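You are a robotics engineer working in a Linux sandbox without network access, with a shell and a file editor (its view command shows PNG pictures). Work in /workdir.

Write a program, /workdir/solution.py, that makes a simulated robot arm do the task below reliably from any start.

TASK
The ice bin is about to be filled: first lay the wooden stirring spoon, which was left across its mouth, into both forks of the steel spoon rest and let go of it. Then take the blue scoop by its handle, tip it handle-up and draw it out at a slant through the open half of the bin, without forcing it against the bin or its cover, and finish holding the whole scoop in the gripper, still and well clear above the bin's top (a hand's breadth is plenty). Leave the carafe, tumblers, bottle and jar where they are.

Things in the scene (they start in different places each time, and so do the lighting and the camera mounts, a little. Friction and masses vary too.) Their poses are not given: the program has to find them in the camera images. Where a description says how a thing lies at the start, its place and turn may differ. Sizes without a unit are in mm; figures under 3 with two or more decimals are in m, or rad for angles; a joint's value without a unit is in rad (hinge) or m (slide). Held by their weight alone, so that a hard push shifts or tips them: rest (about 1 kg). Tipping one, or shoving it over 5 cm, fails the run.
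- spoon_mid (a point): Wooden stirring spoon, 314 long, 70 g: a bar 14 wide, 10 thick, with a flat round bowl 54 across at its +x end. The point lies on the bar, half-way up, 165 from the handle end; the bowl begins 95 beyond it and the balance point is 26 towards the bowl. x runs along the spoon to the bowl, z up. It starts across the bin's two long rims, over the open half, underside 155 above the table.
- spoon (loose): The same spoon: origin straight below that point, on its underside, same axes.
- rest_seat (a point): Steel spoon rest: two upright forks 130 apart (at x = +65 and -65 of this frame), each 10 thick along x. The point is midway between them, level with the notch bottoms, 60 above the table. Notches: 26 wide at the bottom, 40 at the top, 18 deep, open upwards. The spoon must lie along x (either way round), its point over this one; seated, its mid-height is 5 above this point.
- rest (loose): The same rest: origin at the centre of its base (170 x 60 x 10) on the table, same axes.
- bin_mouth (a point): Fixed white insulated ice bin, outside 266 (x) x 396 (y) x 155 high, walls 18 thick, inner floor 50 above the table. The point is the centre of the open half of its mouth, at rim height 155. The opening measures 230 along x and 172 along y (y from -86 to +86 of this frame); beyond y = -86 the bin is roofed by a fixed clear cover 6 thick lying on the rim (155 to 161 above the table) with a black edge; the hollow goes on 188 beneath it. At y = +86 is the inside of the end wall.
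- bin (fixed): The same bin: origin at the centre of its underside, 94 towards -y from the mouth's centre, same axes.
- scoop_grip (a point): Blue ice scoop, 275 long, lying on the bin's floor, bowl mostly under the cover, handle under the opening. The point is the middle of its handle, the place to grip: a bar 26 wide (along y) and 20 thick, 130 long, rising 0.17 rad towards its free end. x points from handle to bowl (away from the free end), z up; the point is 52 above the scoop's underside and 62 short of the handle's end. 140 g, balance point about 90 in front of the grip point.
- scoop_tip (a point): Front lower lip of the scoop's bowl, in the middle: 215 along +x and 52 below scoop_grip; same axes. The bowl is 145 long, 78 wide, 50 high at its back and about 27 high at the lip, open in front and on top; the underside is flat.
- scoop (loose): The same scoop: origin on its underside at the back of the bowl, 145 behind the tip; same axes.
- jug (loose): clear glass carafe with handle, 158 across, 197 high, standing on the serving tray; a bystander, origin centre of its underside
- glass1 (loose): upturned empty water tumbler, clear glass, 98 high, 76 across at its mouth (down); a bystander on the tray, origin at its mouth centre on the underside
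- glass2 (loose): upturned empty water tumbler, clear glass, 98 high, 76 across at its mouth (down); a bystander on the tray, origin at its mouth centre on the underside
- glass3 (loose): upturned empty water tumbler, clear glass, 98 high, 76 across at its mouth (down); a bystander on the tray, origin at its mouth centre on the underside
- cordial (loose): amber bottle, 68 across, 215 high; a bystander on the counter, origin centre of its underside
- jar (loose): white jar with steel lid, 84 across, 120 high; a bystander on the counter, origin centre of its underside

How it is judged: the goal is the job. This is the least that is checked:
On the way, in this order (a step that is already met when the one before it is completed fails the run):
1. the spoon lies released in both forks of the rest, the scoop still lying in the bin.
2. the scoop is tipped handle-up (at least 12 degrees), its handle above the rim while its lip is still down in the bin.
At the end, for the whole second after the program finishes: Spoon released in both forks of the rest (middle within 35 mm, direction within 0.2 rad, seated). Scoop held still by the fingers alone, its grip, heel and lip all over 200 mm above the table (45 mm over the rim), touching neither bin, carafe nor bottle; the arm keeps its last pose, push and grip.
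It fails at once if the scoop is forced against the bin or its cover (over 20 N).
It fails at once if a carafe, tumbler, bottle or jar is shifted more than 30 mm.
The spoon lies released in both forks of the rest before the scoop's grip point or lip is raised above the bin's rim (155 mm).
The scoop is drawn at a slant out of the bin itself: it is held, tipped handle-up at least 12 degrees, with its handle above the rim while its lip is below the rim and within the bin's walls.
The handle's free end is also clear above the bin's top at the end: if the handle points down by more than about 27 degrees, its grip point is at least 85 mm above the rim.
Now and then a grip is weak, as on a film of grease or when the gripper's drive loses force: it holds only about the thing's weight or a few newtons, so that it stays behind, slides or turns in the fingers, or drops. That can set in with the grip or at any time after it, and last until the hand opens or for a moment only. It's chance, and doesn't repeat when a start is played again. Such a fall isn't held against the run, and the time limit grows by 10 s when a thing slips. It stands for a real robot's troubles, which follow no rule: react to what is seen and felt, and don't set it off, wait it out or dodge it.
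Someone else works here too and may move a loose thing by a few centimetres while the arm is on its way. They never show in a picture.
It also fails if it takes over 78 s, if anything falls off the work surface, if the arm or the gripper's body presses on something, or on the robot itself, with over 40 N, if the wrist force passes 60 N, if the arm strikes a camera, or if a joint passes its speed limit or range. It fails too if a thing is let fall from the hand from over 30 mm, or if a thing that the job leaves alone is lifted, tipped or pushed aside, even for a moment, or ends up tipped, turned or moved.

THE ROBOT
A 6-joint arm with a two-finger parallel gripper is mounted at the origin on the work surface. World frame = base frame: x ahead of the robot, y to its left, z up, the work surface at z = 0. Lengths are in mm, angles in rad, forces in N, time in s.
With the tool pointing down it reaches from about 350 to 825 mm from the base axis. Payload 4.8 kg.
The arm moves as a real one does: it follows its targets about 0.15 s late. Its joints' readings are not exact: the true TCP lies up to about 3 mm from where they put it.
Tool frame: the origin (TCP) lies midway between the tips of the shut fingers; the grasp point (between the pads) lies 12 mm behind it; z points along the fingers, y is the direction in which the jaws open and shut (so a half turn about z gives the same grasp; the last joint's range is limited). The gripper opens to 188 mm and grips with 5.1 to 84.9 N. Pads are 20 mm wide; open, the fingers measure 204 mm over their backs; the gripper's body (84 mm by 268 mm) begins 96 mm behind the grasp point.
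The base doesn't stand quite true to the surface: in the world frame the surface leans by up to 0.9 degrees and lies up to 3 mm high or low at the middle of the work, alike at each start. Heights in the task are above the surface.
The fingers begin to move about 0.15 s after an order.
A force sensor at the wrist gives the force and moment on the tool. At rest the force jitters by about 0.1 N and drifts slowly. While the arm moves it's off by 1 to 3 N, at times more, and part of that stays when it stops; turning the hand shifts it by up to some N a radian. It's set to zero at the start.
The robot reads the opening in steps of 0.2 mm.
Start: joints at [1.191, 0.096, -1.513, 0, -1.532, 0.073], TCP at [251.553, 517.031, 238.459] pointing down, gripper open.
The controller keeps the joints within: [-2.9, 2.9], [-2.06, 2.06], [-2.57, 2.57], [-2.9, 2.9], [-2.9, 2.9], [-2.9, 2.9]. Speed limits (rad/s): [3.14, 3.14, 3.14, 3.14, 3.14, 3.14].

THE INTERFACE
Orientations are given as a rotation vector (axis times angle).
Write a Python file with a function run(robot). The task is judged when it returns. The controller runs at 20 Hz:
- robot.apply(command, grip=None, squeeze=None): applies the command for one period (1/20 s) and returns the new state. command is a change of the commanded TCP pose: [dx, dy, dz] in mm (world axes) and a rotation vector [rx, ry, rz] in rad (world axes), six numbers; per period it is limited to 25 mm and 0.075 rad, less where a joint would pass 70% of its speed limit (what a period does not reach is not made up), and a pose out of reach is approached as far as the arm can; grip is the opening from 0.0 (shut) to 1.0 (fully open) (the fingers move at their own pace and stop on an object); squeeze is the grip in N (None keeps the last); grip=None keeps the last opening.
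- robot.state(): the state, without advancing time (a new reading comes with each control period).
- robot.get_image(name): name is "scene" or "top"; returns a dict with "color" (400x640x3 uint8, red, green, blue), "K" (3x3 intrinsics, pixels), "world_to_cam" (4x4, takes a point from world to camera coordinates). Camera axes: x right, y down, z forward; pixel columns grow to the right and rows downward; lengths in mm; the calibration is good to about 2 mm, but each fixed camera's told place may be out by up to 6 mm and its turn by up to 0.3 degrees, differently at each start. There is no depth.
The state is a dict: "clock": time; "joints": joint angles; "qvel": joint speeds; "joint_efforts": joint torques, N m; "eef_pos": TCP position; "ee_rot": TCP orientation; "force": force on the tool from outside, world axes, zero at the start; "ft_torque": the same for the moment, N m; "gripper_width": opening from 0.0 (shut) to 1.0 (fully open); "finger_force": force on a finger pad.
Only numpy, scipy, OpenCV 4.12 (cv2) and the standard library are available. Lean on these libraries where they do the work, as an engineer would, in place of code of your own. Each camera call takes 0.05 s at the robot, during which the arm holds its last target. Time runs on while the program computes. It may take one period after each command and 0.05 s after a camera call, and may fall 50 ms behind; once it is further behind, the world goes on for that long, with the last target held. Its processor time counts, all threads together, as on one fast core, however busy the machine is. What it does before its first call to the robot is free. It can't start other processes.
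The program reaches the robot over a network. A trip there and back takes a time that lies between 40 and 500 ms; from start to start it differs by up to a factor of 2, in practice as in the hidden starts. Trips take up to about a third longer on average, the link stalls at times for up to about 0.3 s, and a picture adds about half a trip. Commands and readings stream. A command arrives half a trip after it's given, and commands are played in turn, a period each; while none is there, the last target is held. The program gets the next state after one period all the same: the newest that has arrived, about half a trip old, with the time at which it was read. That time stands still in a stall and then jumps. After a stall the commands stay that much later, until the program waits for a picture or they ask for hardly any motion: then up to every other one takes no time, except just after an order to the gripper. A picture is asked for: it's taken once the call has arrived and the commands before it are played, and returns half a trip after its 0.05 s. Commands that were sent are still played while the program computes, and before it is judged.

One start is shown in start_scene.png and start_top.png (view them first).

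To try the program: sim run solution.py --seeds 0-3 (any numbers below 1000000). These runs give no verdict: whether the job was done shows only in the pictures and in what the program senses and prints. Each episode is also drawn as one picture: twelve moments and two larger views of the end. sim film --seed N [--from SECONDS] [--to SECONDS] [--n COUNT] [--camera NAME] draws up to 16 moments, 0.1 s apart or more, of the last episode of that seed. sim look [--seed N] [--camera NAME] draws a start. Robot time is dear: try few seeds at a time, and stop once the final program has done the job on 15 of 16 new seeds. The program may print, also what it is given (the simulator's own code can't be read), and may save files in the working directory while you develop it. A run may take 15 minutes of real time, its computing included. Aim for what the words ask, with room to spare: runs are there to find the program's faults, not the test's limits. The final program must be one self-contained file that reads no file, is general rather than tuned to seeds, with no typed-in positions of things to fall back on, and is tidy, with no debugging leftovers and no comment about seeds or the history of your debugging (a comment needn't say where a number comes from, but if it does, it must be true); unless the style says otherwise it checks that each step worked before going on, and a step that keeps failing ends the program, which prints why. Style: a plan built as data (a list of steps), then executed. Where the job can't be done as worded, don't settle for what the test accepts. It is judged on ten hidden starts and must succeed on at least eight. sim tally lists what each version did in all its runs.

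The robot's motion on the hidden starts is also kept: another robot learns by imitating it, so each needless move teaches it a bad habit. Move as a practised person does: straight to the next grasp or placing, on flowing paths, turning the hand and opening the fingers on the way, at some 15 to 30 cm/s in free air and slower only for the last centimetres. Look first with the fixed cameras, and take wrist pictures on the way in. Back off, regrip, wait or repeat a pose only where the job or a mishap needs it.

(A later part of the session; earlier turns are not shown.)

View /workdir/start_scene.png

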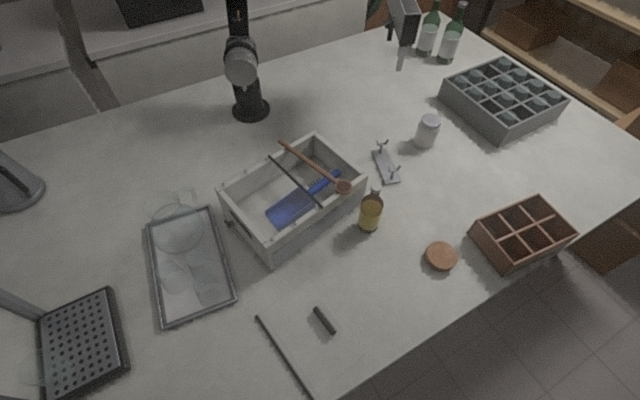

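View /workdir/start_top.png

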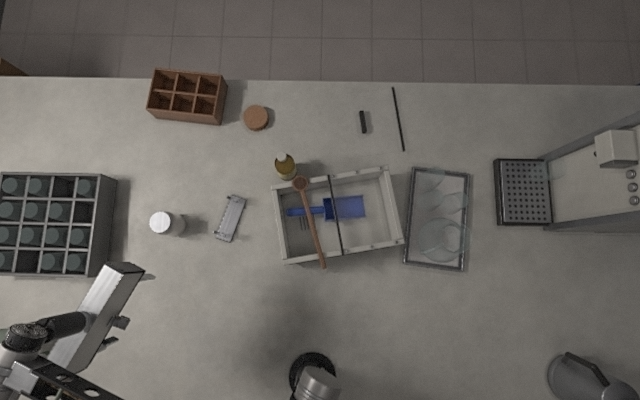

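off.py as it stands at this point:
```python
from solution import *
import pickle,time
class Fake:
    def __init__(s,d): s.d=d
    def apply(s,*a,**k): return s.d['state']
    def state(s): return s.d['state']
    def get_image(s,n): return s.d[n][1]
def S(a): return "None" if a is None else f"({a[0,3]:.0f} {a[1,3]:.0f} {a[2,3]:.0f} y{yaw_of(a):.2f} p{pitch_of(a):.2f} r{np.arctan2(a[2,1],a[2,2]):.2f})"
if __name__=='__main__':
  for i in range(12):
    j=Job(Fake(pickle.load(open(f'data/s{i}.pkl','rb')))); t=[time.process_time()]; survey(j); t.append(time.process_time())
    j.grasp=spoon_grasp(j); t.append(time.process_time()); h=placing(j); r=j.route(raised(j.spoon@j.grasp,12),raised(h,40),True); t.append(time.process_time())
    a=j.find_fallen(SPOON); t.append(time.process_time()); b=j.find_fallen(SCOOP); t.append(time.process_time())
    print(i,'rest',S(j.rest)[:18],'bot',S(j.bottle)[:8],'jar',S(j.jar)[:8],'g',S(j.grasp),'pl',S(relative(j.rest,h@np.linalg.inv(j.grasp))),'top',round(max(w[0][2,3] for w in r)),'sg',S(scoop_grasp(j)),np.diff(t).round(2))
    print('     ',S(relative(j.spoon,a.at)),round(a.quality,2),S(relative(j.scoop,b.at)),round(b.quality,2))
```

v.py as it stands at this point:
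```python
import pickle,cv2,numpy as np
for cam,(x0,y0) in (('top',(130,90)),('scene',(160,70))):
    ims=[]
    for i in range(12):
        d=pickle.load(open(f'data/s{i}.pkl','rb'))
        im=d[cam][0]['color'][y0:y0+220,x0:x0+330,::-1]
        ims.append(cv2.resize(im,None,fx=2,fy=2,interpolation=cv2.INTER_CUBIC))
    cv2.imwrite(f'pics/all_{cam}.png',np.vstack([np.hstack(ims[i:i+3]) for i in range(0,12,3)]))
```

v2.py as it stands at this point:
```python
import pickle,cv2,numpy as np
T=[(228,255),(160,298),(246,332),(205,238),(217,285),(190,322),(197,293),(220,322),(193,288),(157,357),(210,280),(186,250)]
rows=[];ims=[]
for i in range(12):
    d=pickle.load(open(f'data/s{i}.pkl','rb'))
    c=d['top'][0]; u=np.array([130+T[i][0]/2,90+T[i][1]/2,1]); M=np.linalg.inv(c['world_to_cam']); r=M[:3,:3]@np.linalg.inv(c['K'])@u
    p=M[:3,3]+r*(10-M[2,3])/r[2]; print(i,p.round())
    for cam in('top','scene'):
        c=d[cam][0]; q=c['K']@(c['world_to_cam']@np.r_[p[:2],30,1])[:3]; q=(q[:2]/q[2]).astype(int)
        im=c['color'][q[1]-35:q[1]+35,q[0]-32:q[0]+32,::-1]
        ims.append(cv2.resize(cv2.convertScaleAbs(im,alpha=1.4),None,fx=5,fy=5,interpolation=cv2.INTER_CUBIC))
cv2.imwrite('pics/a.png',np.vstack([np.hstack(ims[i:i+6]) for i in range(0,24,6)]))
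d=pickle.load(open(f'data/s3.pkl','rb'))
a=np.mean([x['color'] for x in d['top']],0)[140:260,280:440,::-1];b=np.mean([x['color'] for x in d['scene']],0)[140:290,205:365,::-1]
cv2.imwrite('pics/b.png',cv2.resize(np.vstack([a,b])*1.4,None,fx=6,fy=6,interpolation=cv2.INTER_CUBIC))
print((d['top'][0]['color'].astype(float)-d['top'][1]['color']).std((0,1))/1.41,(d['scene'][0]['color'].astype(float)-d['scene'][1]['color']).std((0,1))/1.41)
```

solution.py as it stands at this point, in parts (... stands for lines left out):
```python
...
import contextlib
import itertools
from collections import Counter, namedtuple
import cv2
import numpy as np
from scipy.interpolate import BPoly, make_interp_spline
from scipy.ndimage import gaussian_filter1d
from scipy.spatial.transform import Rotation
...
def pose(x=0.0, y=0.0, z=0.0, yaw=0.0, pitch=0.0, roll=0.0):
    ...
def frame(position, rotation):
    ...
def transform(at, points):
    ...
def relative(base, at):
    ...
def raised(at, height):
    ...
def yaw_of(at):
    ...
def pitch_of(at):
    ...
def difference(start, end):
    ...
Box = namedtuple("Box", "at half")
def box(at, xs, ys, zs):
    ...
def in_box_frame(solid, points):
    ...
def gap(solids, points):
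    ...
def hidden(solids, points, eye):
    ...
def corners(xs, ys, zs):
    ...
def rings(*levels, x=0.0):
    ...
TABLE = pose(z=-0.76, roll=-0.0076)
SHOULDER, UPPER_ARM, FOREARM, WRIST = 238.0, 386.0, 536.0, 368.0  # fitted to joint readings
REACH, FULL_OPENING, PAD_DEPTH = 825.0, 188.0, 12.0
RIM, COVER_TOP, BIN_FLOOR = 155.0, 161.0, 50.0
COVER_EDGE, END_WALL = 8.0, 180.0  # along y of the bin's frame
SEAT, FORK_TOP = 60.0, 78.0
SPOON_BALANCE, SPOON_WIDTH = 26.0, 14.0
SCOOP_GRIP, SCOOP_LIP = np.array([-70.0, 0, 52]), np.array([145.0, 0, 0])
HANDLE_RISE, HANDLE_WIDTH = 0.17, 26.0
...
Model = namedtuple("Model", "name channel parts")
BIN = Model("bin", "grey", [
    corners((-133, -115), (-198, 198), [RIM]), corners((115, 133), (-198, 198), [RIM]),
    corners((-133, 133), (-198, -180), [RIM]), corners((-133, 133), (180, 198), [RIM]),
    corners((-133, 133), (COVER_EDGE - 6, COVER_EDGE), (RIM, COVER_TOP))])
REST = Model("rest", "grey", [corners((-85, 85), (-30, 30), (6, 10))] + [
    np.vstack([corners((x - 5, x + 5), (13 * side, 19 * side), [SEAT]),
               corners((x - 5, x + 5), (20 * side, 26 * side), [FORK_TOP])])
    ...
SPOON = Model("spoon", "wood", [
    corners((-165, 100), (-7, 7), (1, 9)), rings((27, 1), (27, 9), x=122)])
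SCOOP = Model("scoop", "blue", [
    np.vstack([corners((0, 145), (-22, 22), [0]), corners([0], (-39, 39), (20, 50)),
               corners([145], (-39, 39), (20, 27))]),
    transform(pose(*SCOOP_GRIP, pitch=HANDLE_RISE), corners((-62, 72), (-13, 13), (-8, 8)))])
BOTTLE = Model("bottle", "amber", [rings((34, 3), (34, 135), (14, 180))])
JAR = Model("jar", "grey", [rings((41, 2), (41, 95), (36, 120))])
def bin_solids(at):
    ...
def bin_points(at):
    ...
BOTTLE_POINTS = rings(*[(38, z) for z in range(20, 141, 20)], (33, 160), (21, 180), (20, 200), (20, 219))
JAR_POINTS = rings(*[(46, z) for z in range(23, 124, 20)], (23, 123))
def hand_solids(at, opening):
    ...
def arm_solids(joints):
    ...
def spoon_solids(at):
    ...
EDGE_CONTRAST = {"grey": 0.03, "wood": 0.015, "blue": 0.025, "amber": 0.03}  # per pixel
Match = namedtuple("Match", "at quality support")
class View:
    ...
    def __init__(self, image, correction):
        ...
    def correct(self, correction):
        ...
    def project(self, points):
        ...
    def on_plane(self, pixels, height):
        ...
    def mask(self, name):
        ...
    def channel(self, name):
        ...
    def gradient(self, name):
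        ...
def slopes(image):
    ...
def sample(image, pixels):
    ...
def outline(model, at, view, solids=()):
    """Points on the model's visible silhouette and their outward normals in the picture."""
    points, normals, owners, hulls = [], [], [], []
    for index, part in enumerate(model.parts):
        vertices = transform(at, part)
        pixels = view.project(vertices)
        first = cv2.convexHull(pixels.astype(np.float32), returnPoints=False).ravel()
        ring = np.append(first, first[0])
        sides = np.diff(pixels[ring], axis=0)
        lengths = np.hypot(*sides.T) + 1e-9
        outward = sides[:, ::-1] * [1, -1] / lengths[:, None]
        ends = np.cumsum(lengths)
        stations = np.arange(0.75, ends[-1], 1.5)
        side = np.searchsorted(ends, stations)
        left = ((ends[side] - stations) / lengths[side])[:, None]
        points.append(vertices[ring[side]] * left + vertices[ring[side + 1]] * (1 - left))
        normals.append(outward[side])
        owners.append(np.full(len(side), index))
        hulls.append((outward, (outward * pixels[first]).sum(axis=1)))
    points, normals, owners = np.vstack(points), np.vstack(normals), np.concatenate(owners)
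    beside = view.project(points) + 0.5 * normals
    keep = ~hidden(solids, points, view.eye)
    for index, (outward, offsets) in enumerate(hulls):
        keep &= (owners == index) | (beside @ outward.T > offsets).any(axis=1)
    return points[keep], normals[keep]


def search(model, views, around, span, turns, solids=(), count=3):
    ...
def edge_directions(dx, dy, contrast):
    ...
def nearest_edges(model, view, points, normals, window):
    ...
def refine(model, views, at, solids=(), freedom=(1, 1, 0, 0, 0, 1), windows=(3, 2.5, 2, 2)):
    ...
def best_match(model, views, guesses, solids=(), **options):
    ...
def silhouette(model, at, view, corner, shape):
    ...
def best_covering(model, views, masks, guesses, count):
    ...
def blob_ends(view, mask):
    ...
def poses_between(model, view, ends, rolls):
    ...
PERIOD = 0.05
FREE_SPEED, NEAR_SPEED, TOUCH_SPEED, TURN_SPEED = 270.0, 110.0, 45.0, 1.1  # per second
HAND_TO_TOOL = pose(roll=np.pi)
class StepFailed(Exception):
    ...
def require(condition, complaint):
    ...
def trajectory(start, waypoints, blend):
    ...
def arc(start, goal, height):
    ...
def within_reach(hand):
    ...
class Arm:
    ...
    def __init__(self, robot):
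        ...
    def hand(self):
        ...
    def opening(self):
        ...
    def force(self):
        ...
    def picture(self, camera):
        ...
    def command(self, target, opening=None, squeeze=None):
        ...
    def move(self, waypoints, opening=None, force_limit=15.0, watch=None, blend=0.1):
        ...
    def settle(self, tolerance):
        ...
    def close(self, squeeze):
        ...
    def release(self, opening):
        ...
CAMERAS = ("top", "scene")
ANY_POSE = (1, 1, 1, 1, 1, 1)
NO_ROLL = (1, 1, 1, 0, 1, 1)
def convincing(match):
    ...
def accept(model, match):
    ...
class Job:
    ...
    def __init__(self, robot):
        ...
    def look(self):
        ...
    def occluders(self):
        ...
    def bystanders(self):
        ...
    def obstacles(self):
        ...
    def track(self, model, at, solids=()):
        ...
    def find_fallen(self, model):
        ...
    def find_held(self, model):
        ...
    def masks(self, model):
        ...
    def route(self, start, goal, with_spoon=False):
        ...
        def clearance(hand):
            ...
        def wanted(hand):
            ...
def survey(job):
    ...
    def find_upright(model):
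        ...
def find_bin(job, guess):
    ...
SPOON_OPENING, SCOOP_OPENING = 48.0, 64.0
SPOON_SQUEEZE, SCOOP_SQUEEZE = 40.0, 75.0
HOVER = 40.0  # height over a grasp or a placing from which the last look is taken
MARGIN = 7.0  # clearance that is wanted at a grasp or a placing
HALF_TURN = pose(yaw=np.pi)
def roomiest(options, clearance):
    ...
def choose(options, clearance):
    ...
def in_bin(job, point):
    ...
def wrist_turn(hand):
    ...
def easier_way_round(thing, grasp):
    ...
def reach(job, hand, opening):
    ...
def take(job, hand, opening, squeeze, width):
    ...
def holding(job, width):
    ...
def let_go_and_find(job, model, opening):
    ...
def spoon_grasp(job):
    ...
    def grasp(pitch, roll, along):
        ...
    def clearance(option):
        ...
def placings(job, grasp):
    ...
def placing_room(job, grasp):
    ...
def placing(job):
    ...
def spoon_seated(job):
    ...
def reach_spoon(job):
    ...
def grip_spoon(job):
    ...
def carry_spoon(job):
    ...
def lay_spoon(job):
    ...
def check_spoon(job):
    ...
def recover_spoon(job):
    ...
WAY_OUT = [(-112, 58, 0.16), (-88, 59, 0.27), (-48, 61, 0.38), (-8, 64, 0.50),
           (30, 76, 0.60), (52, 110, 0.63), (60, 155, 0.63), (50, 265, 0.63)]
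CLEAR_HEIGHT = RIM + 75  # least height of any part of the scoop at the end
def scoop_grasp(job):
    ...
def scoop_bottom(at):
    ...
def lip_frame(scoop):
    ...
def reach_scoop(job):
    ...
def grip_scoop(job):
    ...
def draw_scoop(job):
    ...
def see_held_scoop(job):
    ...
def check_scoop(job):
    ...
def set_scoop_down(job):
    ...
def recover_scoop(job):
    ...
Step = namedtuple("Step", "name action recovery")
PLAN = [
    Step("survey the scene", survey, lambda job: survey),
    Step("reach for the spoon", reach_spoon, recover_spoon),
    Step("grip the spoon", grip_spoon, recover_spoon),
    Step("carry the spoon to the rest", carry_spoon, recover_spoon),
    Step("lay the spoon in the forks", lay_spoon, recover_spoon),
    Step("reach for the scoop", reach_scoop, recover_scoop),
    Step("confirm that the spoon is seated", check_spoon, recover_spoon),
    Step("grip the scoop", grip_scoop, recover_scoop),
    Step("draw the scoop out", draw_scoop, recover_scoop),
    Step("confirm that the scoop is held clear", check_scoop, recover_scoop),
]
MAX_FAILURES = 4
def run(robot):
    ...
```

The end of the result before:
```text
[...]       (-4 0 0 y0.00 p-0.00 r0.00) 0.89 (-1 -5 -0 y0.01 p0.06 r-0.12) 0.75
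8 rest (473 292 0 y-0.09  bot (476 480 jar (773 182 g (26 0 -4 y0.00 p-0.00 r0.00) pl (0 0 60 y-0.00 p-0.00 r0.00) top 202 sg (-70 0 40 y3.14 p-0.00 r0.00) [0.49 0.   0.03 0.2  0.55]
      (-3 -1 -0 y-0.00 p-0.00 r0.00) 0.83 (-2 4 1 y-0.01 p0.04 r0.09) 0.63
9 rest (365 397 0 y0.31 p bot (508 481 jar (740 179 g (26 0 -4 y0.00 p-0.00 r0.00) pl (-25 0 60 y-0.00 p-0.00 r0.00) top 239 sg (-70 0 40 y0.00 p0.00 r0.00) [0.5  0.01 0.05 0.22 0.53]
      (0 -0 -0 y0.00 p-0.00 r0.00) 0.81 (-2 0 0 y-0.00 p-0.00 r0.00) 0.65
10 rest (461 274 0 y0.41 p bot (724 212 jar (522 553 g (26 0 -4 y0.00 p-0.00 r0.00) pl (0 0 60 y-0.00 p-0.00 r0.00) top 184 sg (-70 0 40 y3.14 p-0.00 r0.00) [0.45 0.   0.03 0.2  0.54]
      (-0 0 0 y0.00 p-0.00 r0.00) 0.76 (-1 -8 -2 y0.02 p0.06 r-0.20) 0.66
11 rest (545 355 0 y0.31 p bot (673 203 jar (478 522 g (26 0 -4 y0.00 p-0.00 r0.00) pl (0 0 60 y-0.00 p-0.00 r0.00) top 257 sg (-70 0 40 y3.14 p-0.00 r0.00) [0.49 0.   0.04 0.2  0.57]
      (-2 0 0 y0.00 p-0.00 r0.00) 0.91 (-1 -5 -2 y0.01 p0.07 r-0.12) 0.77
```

```bash
cd /workdir; cat > shape.py <<'E'
from off import *
import solution as so
from scipy.optimize import minimize
J=[]
for i in range(12):
    j=Job(Fake(pickle.load(open(f'data/s{i}.pkl','rb')))); survey(j); J.append(j)
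def M(p):
    wb,hc,wt,hb,hl,hw,ht,x0,x1,he=p
    return Model('scoop','blue',[np.vstack([corners((x0,x1),(-wb,wb),[0]),corners([x0],(-wt,wt),(min(hc,hb),hb)),corners([x1],(-wt,wt),(min(hc,hl),hl))]),transform(pose(*SCOOP_GRIP,pitch=.17),corners((-he,72),(-hw,hw),(-ht,ht)))])
def f(p): return np.mean([refine(M(p),j.views,j.scoop,bin_solids(j.bin),windows=(2,1.5)).quality for j in J])
p=np.array([22,20,39,50,27,13,8,0,145,62.]); b=f(p); print(b)
for st in(4,4,2,2,1):
    for k in range(10):
        for s in(st,-st):
            q=p.copy();q[k]+=s; v=f(q)
            if v>b+.001: p,b=q,v;break
    print(p,b)
for j in J: print(S(relative(refine(M(p),j.views,j.scoop,bin_solids(j.bin)).at,refine(M(p),j.views,j.scoop,bin_solids(j.bin),ANY_POSE,(7,5,4,3,2,2)).at)))
E
OPENBLAS_NUM_THREADS=1 python3 shape.py
```

```bash
cd /workdir; cat > rest.py <<'E'
from off import *
import solution as so, inspect
J=[]
for i in range(12):
    j=Job(Fake(pickle.load(open(f'data/s{i}.pkl','rb')))); survey(j); J.append(j)
bars=[corners((x-5,x+5),(-18,18),(52,60)) for x in(-65,65)]; posts=[corners((x-4,x+4),(-4,4),(10,52)) for x in(-65,65)]
def test(name,M,**k):
    rng=np.random.default_rng(0); o=[];res=[]
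    for j in J:
        oc=j.occluders(); A=[]
        for t in range(5):
            g=search(M,j.views,j.rest@pose(*rng.uniform(-30,30,2),0,rng.uniform(-.2,.2)),64,np.linspace(-.36,.36,13),oc)
            m=best_match(M,j.views,g,oc,**k); r=relative(j.rest,m.at); A.append([*r[:2,3],100*yaw_of(r),m.quality])
        o.append(np.r_[np.mean(A,0),np.std(A,0)[:3]]); res.append(m.at)
    o=np.array(o); print(name,'mean',o.mean(0).round(2),'maxstd',o[:,4:].max(0).round(1)); print('  x',o[:,0].round(0),'\n  y',o[:,1].round(0),'\n  a',o[:,2].round(0)); return res
test('now',REST)
M=REST._replace(parts=REST.parts+bars+posts); test('bars',M)
exec(inspect.getsource(outline).replace("keep &= (owners == index)","keep &= (index==0)|(owners == index)"),so.__dict__)
res=test('inner',M)
ims=[]
for j,at in zip(J,res):
    for v in j.views:
        q=v.project(at[:3,3]+[0,0,30]).astype(int)-32
        c=cv2.resize(cv2.convertScaleAbs(v.colour[q[1]:q[1]+64,q[0]:q[0]+64,::-1],alpha=1.3),None,fx=5,fy=5,interpolation=cv2.INTER_CUBIC)
        for p in v.project(so.outline(M,at,v,j.occluders())[0]): cv2.circle(c,tuple(((p-q+.5)*5).astype(int)),1,(0,200,0),-1)
        ims.append(c)
cv2.imwrite('pics/a.png',np.vstack([np.hstack(ims[i:i+6]) for i in range(0,24,6)]))
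E
OPENBLAS_NUM_THREADS=1 python3 rest.py
```

View /workdir/pics/a.png

```text
0.6767307604061367
[ 22.  16.  39.  46.  23.   9.   8.   0. 141.  58.] 0.7125150633217038
[ 22.  12.  39.  46.  23.   9.   8.   0. 141.  54.] 0.719066756134849
[ 22.  12.  39.  46.  23.   9.   8.   2. 141.  54.] 0.7223370724023429
[ 22.  12.  39.  46.  23.   9.   8.   2. 141.  54.] 0.7223370724023429
[ 22.  12.  39.  46.  23.   9.   8.   2. 141.  54.] 0.7223370724023429
(-0 -5 -3 y0.02 p0.02 r-0.11)
(-0 -2 3 y0.01 p0.01 r-0.08)
(-1 -3 2 y0.01 p0.02 r-0.10)
(-0 -1 1 y-0.00 p0.02 r-0.03)
(-1 -4 2 y0.02 p0.03 r-0.14)
(-0 -5 1 y0.01 p0.03 r-0.13)
(-0 -3 2 y0.02 p0.00 r-0.09)
(-0 -3 2 y0.01 p0.03 r-0.11)
(-0 -2 1 y0.01 p0.03 r-0.08)
(-1 1 3 y-0.00 p0.02 r0.00)
(-0 -5 0 y0.02 p0.03 r-0.15)
(-0 -2 1 y0.00 p0.03 r-0.09)
```

```text
now mean [-0.18  1.03  0.34  0.84  0.57  0.58  0.74] maxstd [1.7 1.6 2. ]
  x [-2. -0. -0. -0. -0.  0. -0.  0.  0. -1.  1.  0.] 
  y [ 0.  1.  1.  7.  1. -0.  1.  0.  1. -1.  1.  1.] 
  a [-0. -1.  0.  7.  0.  0.  1.  0.  0. -2.  2. -3.]
bars mean [-0.71  1.39  0.54  0.84  0.57  0.65  0.68] maxstd [1.8 2.6 2.2]
  x [-2. -1. -0. -1. -1.  0.  0. -0. -0. -3. -0. -1.] 
  y [ 0.  1.  1.  7.  2.  0.  0.  0.  2. -0.  1.  2.] 
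  a [-1. -1.  0.  7.  1.  0.  0.  0.  1. -1.  1. -0.]
inner mean [-0.31  2.11  0.99  0.78  0.58  0.65  0.74] maxstd [1.7 2.3 1.6]
  x [-1. -1. -0. -1. -1.  2.  1.  0.  1. -2.  0. -0.] 
  y [ 1.  3.  2.  7.  6. -0.  2.  0.  2. -1.  0.  3.] 
  a [-0.  1.  1.  6.  1.  0.  1. -0.  2. -1.  2. -1.]
```

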